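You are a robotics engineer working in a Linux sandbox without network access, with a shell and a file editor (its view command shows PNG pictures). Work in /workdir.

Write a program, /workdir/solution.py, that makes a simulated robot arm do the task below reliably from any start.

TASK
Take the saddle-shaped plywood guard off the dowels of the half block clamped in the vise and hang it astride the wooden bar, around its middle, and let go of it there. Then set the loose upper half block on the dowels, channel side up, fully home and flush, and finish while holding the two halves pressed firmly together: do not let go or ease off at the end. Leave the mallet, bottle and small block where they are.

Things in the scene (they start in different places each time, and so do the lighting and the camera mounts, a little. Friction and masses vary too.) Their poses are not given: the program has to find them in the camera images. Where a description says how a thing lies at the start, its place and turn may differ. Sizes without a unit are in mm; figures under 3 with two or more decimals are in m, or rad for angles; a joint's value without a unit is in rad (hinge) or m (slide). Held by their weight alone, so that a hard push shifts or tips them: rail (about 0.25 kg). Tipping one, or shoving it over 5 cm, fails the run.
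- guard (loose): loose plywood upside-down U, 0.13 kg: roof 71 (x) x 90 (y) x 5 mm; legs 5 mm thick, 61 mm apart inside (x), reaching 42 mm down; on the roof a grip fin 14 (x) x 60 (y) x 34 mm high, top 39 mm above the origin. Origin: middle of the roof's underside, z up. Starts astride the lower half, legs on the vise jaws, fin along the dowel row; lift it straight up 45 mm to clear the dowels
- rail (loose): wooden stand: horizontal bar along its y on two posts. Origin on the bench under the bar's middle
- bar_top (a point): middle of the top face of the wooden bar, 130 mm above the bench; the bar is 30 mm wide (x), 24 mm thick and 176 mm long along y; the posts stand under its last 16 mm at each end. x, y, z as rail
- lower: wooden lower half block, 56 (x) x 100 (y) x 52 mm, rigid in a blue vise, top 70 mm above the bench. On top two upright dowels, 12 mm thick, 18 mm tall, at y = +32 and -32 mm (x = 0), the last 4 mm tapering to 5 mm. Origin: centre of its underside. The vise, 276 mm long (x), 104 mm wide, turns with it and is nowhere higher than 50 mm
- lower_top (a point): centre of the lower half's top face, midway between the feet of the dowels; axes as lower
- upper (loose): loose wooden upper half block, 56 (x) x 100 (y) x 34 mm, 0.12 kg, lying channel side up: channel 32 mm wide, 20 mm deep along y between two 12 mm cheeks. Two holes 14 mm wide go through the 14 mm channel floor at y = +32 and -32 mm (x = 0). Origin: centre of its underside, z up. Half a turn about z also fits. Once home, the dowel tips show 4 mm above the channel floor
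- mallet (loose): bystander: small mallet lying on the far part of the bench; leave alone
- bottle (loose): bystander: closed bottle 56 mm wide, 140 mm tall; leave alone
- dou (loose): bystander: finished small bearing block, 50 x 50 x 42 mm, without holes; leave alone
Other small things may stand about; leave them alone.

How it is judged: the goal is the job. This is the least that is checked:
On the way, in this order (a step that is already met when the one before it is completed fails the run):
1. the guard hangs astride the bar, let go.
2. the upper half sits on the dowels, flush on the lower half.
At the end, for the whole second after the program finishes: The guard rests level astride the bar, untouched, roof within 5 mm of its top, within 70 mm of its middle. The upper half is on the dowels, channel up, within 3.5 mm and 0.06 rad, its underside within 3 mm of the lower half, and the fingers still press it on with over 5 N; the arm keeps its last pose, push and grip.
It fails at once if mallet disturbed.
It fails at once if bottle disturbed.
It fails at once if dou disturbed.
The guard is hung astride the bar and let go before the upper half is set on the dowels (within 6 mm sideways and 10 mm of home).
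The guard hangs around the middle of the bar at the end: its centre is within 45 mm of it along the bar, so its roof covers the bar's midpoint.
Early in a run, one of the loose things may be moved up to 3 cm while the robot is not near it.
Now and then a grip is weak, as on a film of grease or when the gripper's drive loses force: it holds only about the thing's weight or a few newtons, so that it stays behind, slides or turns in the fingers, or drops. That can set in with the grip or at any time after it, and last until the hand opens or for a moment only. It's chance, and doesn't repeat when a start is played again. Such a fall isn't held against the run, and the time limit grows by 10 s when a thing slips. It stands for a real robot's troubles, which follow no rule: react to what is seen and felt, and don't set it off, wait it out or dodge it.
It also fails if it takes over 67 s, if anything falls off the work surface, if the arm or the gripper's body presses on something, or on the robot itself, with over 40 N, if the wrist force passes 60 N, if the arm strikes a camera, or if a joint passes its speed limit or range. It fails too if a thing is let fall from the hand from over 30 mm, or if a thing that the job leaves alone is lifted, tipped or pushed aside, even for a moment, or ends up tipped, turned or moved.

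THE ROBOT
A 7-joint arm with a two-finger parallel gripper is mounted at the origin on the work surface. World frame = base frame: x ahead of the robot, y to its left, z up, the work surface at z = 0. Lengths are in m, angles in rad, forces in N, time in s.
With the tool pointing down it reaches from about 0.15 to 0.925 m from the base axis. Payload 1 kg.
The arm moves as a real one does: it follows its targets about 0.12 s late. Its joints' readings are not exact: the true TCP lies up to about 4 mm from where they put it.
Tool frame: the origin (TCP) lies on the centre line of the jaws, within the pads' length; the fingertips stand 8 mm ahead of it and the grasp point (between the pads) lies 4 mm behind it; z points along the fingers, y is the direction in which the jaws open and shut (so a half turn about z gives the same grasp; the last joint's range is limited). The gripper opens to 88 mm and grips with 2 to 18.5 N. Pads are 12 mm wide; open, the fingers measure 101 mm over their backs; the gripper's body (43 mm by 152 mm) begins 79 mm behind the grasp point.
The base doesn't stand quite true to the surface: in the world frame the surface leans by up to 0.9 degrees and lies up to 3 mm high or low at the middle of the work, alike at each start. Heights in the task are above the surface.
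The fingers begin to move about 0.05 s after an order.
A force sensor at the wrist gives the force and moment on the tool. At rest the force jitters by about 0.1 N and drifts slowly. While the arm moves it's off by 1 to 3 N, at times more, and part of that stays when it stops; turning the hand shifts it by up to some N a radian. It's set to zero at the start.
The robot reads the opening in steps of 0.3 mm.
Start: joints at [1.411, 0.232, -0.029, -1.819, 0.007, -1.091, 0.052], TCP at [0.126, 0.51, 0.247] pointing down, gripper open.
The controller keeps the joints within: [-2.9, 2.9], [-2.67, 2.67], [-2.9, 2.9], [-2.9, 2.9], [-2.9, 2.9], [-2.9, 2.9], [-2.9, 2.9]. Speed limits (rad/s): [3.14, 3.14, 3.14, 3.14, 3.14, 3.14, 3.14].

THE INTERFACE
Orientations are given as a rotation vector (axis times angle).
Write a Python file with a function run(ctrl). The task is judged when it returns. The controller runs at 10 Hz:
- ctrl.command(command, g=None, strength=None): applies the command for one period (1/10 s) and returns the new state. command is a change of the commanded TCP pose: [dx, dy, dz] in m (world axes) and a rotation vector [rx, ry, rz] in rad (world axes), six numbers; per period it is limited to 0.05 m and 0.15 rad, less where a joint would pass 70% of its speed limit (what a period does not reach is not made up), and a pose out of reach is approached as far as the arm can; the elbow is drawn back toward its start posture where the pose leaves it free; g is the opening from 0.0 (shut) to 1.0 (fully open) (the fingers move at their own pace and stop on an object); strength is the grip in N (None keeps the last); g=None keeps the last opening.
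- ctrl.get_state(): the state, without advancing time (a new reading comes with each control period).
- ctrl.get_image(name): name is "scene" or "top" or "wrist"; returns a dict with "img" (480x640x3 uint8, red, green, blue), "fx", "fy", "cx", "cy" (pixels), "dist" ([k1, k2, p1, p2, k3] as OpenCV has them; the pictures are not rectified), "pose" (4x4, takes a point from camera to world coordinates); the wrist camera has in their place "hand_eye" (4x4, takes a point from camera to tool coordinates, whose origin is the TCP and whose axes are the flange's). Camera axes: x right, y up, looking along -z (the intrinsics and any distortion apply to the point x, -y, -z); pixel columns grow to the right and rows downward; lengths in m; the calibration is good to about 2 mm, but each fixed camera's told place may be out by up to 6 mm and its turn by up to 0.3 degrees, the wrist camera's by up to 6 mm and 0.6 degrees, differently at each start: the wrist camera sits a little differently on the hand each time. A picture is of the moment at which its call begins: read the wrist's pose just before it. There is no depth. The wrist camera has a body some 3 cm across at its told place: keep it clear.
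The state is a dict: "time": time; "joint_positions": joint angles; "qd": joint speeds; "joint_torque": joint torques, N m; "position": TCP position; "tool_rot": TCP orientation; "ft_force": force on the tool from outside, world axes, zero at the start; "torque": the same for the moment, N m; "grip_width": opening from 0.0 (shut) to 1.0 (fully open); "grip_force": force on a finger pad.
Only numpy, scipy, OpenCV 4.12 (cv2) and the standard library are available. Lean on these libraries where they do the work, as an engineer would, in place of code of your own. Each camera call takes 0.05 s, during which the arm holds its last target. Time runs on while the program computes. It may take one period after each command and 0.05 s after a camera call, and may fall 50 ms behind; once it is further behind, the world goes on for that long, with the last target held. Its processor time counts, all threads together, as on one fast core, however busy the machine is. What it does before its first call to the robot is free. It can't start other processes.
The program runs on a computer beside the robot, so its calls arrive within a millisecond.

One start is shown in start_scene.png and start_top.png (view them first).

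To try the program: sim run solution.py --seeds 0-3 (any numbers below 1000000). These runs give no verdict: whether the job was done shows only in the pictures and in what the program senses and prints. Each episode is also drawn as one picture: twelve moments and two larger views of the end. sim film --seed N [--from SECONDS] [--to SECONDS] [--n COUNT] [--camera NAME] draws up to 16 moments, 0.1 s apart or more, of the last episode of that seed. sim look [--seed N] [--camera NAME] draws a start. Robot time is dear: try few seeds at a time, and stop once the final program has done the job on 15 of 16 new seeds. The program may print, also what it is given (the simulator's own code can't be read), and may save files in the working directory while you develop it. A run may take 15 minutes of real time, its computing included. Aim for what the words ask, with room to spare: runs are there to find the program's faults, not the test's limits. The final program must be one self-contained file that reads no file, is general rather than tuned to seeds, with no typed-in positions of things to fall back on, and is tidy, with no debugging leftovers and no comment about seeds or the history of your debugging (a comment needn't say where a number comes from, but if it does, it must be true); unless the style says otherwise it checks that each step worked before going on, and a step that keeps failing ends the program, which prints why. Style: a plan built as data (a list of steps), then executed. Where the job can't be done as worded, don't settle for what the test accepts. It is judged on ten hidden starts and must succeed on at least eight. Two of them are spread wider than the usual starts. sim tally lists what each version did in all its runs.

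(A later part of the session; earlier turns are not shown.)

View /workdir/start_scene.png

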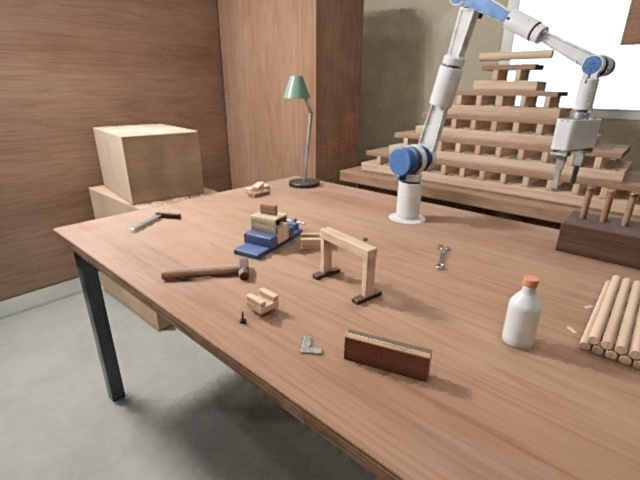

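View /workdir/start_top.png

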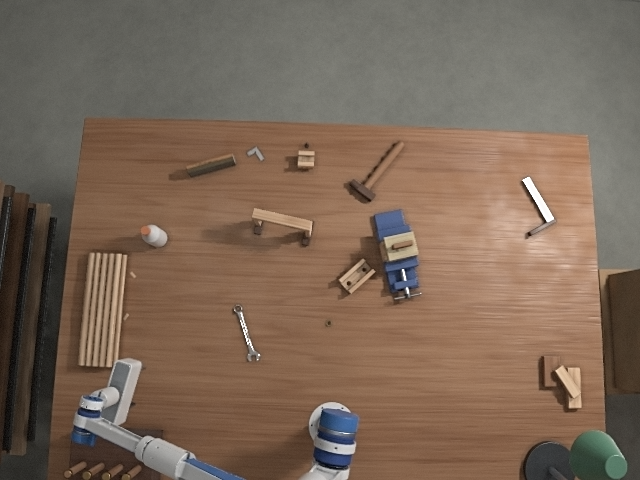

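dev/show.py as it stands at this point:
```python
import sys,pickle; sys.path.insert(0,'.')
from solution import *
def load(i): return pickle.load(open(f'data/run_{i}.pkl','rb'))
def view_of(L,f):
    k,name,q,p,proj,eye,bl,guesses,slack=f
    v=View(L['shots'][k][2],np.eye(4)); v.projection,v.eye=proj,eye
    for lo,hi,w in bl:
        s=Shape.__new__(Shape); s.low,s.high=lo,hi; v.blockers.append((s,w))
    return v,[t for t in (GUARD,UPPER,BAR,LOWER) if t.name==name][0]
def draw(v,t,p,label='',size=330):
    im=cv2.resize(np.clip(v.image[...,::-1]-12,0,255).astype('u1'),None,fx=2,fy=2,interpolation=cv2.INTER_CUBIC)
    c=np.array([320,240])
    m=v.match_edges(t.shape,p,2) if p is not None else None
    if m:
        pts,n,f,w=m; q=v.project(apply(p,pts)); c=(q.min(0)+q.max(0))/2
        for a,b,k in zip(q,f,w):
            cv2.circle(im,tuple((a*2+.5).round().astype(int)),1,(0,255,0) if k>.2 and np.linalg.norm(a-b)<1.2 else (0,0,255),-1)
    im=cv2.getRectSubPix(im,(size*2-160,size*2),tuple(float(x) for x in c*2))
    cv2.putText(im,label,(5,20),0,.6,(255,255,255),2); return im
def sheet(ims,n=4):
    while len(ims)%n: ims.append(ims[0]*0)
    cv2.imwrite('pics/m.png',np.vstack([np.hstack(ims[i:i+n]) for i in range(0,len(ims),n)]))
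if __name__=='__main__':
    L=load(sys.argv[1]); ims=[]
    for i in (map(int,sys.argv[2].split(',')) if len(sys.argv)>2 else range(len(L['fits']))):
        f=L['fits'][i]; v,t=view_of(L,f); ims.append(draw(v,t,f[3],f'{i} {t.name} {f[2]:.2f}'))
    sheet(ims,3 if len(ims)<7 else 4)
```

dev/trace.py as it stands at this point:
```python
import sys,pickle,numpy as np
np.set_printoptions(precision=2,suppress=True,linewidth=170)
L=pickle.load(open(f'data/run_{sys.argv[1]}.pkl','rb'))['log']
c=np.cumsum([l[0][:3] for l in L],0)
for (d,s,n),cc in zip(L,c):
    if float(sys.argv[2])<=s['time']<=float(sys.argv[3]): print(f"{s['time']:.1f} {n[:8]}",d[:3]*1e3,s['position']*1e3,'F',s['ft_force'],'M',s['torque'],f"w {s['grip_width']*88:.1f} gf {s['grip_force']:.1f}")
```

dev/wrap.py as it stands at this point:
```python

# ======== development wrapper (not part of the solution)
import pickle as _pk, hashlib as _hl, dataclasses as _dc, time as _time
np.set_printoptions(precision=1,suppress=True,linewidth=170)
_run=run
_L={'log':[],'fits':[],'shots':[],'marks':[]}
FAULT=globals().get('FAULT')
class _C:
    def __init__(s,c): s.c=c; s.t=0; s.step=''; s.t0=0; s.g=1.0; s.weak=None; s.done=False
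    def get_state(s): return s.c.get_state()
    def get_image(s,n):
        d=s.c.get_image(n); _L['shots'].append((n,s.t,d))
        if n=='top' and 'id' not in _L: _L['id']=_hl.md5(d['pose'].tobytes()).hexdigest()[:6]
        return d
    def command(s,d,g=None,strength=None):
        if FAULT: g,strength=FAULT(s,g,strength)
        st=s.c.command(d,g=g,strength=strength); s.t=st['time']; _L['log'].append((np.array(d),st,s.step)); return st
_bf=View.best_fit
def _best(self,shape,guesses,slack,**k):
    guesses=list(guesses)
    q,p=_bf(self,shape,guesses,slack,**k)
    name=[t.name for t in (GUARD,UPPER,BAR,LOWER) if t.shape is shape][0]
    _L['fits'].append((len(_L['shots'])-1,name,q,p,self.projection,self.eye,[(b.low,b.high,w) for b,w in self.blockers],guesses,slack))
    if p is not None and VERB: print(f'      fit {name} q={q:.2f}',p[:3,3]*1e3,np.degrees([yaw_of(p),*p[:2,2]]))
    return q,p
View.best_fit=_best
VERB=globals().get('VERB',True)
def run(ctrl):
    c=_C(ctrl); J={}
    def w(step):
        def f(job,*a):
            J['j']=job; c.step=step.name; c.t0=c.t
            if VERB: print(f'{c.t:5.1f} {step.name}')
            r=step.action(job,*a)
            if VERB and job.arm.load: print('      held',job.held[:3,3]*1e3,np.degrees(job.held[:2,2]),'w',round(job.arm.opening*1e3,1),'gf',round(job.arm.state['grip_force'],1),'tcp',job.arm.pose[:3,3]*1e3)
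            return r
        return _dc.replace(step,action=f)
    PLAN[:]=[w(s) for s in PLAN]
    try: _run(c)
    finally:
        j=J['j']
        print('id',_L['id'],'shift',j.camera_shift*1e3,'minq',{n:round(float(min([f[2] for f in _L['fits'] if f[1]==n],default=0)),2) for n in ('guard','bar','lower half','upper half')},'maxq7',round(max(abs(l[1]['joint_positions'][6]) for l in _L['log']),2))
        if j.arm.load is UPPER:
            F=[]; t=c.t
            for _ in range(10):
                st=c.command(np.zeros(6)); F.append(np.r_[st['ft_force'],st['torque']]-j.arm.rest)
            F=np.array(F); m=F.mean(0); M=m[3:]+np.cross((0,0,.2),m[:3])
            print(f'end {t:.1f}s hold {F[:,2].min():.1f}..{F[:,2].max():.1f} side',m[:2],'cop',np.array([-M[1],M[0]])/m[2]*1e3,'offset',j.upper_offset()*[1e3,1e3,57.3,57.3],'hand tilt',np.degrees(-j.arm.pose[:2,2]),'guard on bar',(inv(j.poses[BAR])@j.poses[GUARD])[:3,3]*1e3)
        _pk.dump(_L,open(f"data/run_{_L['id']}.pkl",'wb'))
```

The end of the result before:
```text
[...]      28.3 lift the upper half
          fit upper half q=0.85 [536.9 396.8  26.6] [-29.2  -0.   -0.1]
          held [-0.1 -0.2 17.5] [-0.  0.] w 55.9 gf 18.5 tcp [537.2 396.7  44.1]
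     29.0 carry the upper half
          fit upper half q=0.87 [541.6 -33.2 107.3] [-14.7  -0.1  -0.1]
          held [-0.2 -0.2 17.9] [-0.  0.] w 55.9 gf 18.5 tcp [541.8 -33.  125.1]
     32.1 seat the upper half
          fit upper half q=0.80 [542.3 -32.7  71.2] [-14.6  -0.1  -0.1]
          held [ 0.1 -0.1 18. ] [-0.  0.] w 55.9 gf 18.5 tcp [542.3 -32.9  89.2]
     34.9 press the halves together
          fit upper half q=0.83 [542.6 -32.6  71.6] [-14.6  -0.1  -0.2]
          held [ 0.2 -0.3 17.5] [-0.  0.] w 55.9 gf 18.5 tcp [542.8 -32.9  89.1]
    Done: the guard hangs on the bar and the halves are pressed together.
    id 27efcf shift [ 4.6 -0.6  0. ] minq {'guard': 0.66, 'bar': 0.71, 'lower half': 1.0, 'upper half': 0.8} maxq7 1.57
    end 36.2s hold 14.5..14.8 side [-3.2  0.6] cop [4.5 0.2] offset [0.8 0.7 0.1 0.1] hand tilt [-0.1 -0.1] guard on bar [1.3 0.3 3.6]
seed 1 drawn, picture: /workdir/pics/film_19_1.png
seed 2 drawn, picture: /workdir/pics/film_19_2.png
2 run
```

```bash
cd /workdir; python3 -c "
import sys; sys.path.insert(0,'dev')
from show import *
ims=[]
for r in ('83059e','27efcf','761912'):
  L=load(r)
  for i,f in enumerate(L['fits']):
    if f[1]=='bar' or (r=='27efcf' and i in(3,4)):
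        v,t=view_of(L,f); ims.append(draw(v,t,f[3],f'{r} {i} {f[2]:.2f}',380))
sheet(ims[:1]+ims[2:3]+ims[4:],4)
"
```

View /workdir/pics/m.png

```text
Traceback (most recent call last):
  File "<string>", line 6, in <module>
    L=load(r)
  File "/workdir/dev/show.py", line 3, in load
    def load(i): return pickle.load(open(f'data/run_{i}.pkl','rb'))
                                    ~~~~^^^^^^^^^^^^^^^^^^^^^^^^^^
FileNotFoundError: [Errno 2] No such file or directory: 'data/run_83059e.pkl'
```

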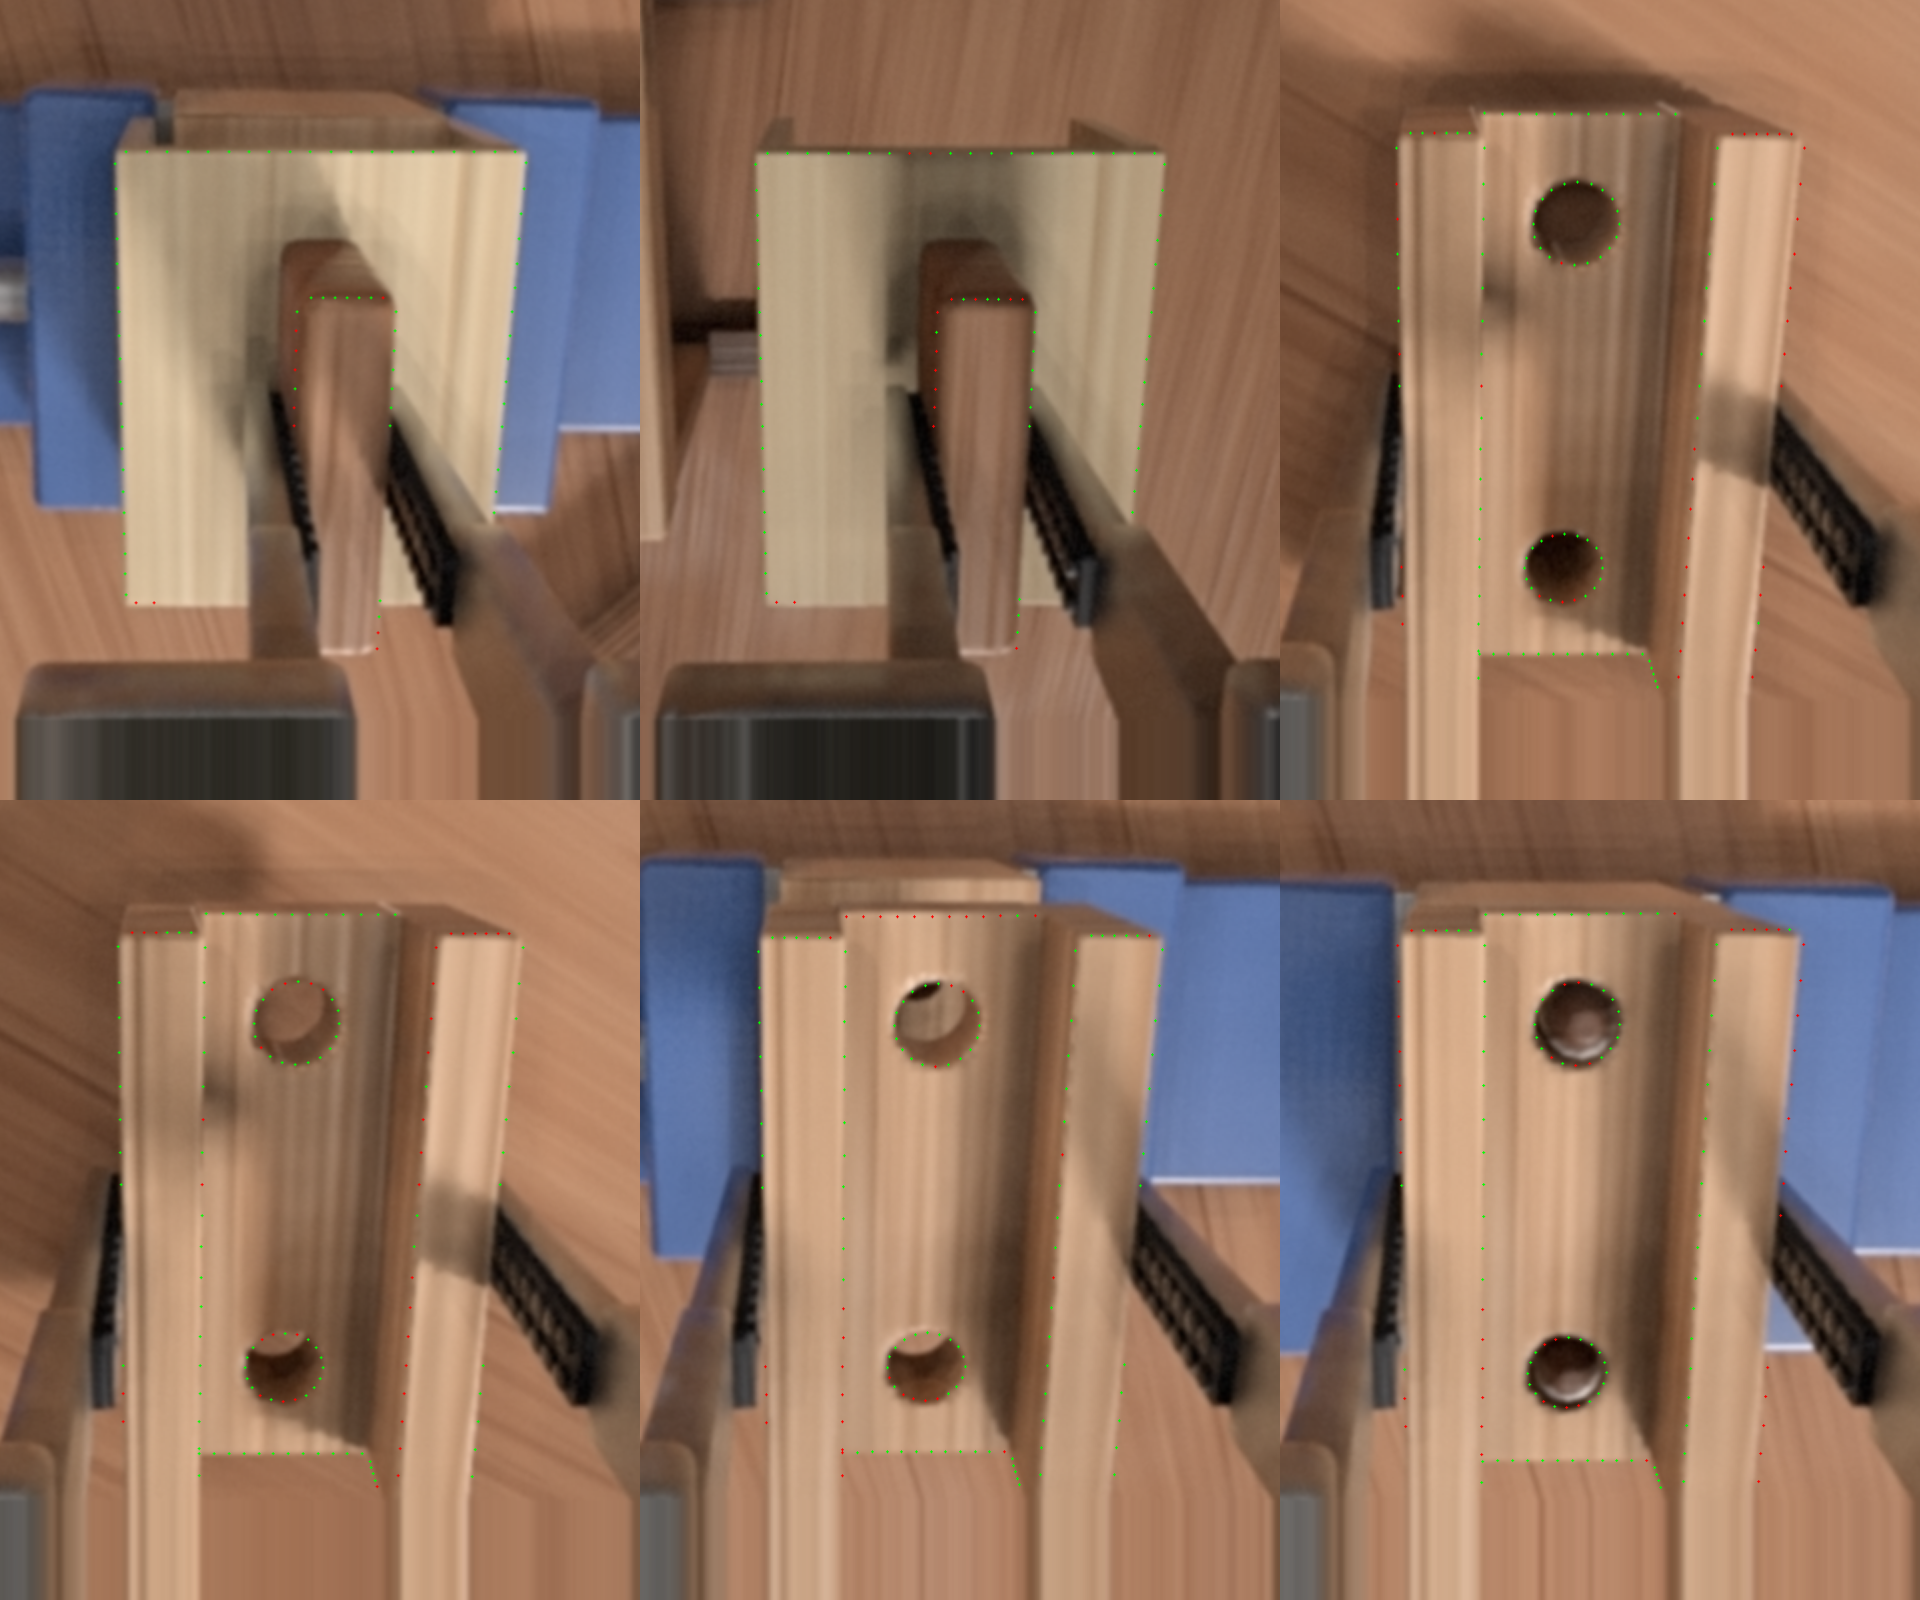

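```bash
cd /workdir; python3 - <<'E'
w=open('dev/wrap.py').read()
l="""        _pk.dump(_L,open(f"data/run_{_L['id']}.pkl",'wb'))\n"""
w=w.replace(l,"    "+l).replace("        j=J['j']\n","        j=J['j']\n"+l)
open('dev/wrap.py','w').write(w)
E
sim film --seed 1 --from 17.2 --to 26.2 --n 4 --camera wrist; python3 -c "
import sys; sys.path.insert(0,'dev')
from show import *
ims=[]
for r in ('27efcf','761912'):
  L=load(r)
  for i,f in enumerate(L['fits']):
    if f[1]=='bar' or (r=='27efcf' and i in(3,4)):
        v,t=view_of(L,f); ims.append(draw(v,t,f[3],f'{r} {i} {f[2]:.2f}',380))
sheet(ims,2)
"; python3 dev/trace.py 27efcf 34 38; ls -t pics | head -3
```

View /workdir/pics/m.png

```text
picture: /workdir/pics/part_0_1.png
34.1 seat the [ 0.   0.  -1.2] [542.15 -32.8   98.1 ] F [ 0.24 -0.16 -0.63] M [ 0.01  0.01 -0.  ] w 55.9 gf 18.5
34.2 seat the [ 0.    0.   -1.17] [542.15 -32.8   96.9 ] F [-0.02  0.01 -0.93] M [ 0.   -0.01 -0.  ] w 55.9 gf 18.5
34.3 seat the [ 0.   0.  -1.2] [542.15 -32.8   95.72] F [ 0.36 -0.07 -0.79] M [ 0.   -0.01  0.01] w 55.9 gf 18.5
34.4 seat the [ 0.   0.  -1.2] [542.15 -32.8   94.52] F [-0.25 -0.09 -0.72] M [-0.   -0.02 -0.01] w 55.9 gf 18.5
34.5 seat the [ 0.    0.   -1.19] [542.15 -32.8   93.32] F [ 0.06 -0.24 -0.89] M [ 0.   -0.01 -0.  ] w 55.9 gf 18.5
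34.6 seat the [ 0.   0.  -1.2] [542.15 -32.81  92.13] F [-0.2   0.22 -0.94] M [-0.    0.01  0.  ] w 55.9 gf 18.5
34.7 seat the [ 0.   0.  -1.2] [542.14 -32.8   90.93] F [-0.08  0.12 -1.01] M [-0.   -0.01 -0.01] w 55.9 gf 18.5
34.8 seat the [ 0.   0.  -1.2] [542.15 -32.8   89.73] F [-0.2   0.12 -0.95] M [ 0.01 -0.01 -0.01] w 55.9 gf 18.5
34.9 seat the [ 0.   0.  -1.2] [542.32 -32.86  89.17] F [-1.52  0.23  5.64] M [ 0.07  0.25 -0.  ] w 55.9 gf 18.5
35.0 press th [-0.11  0.02 -0.37] [542.72 -32.91  89.15] F [-2.39  0.27  8.94] M [ 0.13  0.64 -0.  ] w 55.9 gf 18.5
35.1 press th [-0.22  0.03 -0.15] [542.77 -32.93  89.15] F [-2.58  0.38  9.51] M [0.15 0.72 0.  ] w 55.9 gf 18.5
35.2 press th [-0.24  0.04 -0.11] [542.79 -32.93  89.14] F [-2.91  0.74 11.27] M [ 0.22  0.78 -0.01] w 55.9 gf 18.5
35.3 press th [-0.3   0.09  0.  ] [542.78 -32.93  89.13] F [-2.37  0.58 11.7 ] M [0.21 0.67 0.02] w 55.9 gf 18.5
35.4 press th [-0.21  0.06  0.03] [542.78 -32.94  89.14] F [-1.74  0.49 10.86] M [ 0.17  0.48 -0.01] w 55.9 gf 18.5
35.5 press th [-0.13  0.04 -0.02] [542.78 -32.91  89.13] F [-1.83  0.43 10.3 ] M [0.12 0.32 0.01] w 55.9 gf 18.5
35.6 press th [-0.15  0.04 -0.06] [542.77 -32.93  89.13] F [-1.69  0.23 10.28] M [0.08 0.2  0.01] w 55.9 gf 18.4
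35.7 press th [-0.14  0.02 -0.06] [542.78 -32.94  89.14] F [-1.71  0.32 10.32] M [0.07 0.2  0.02] w 55.9 gf 18.4
35.8 press th [-0.14  0.03 -0.06] [542.78 -32.93  89.13] F [-1.73  0.26 10.35] M [0.07 0.21 0.02] w 55.9 gf 18.4
35.9 press th [-0.14  0.03 -0.06] [542.78 -32.94  89.13] F [-2.06  0.45 10.54] M [0.07 0.26 0.02] w 55.9 gf 18.4
36.0 press th [-0.2   0.05 -0.05] [542.78 -32.93  89.13] F [-2.6   0.37 11.59] M [0.08 0.41 0.02] w 55.9 gf 18.4
36.2 press th [0. 0. 0.] [542.78 -32.93  89.11] F [-3.24  0.63 13.58] M [0.12 0.53 0.04] w 55.9 gf 18.5
36.3 press th [0. 0. 0.] [542.78 -32.93  89.11] F [-3.39  0.6  13.95] M [0.12 0.55 0.03] w 55.9 gf 18.5
36.4 press th [0. 0. 0.] [542.79 -32.93  89.11] F [-3.29  0.47 13.87] M [0.14 0.56 0.03] w 55.9 gf 18.5
36.5 press th [0. 0. 0.] [542.78 -32.93  89.11] F [-3.27  0.44 14.03] M [0.12 0.56 0.03] w 55.9 gf 18.5
36.6 press th [0. 0. 0.] [542.78 -32.93  89.11] F [-3.24  0.74 13.71] M [0.12 0.56 0.03] w 55.9 gf 18.5
36.7 press th [0. 0. 0.] [542.79 -32.93  89.11] F [-3.27  0.65 13.85] M [0.13 0.56 0.02] w 55.9 gf 18.5
36.8 press th [0. 0. 0.] [542.78 -32.93  89.11] F [-3.25  0.62 13.95] M [0.12 0.56 0.05] w 55.9 gf 18.5
36.9 press th [0. 0. 0.] [542.78 -32.93  89.11] F [-3.33  0.51 13.89] M [0.13 0.57 0.04] w 55.9 gf 18.5
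37.0 press th [0. 0. 0.] [542.78 -32.93  89.12] F [-3.2   0.49 13.98] M [0.13 0.58 0.03] w 55.9 gf 18.5
37.1 press th [0. 0. 0.] [542.79 -32.93  89.11] F [-3.25  0.68 13.89] M [0.12 0.56 0.03] w 55.9 gf 18.5
37.2 press th [0. 0. 0.] [542.78 -32.92  89.11] F [-3.29  0.45 13.87] M [0.13 0.56 0.04] w 55.9 gf 18.5
m.png
part_0_1.png
film_19_2.png
```

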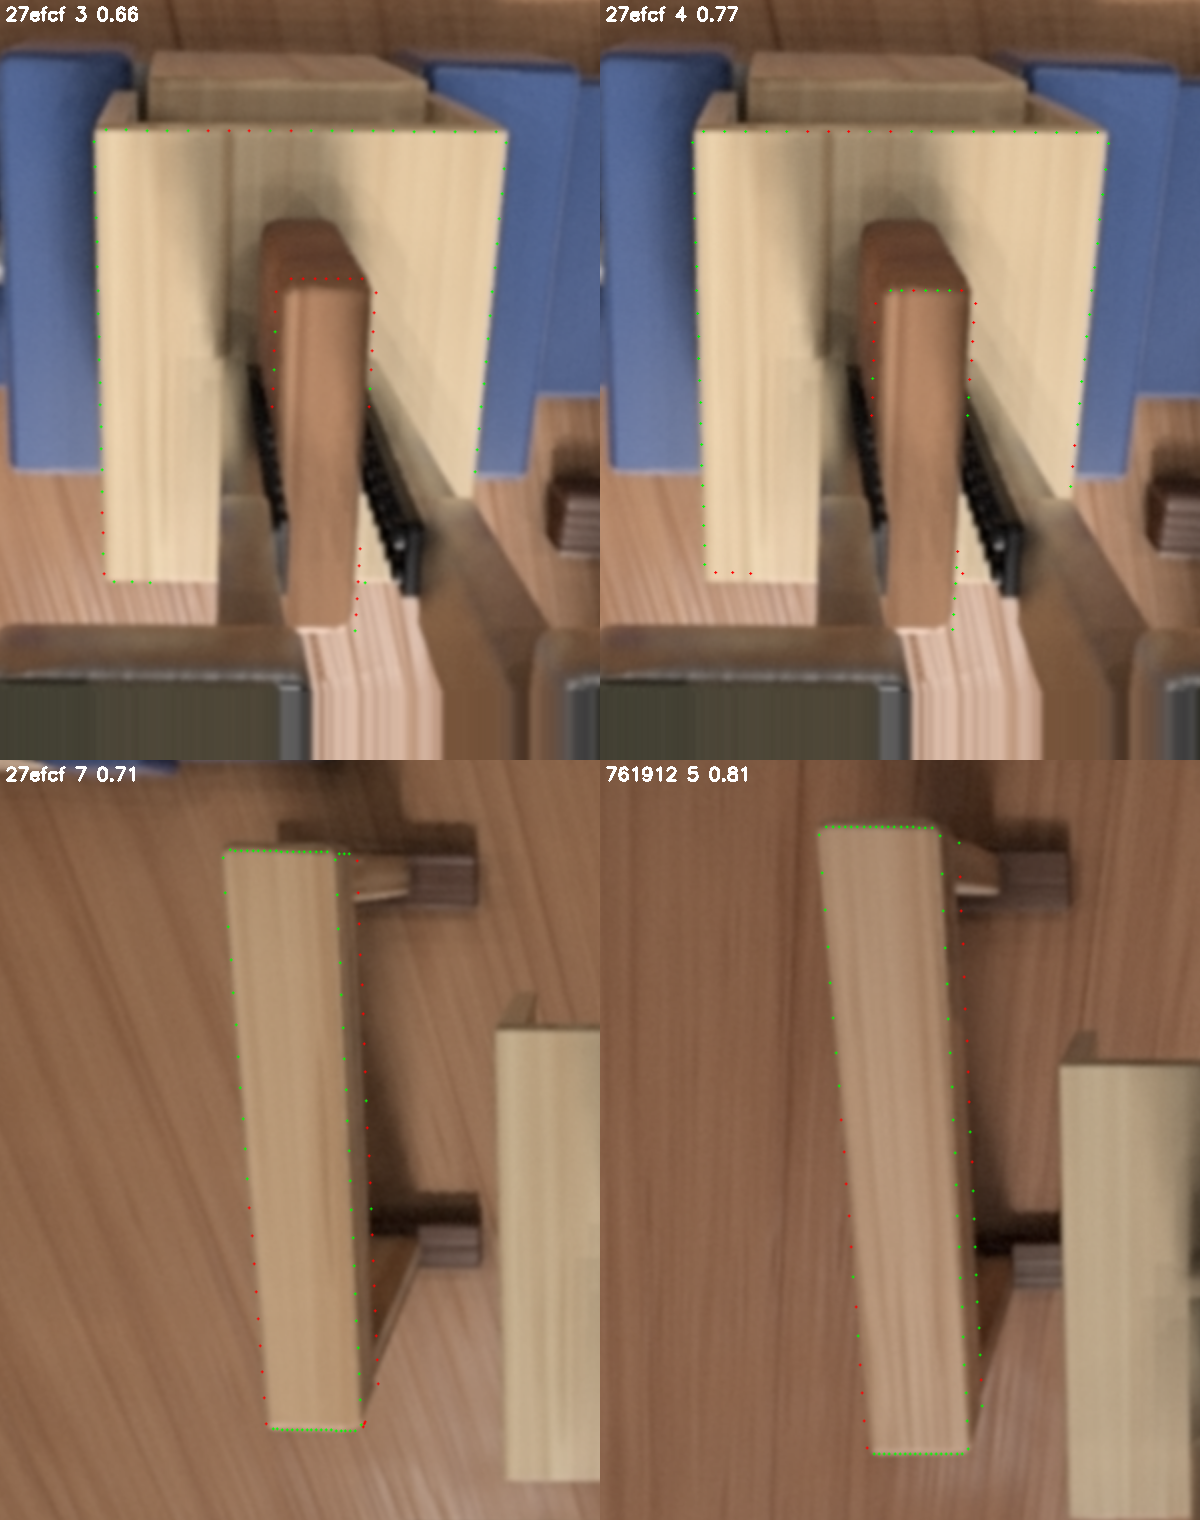

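View /workdir/pics/part_0_1.png

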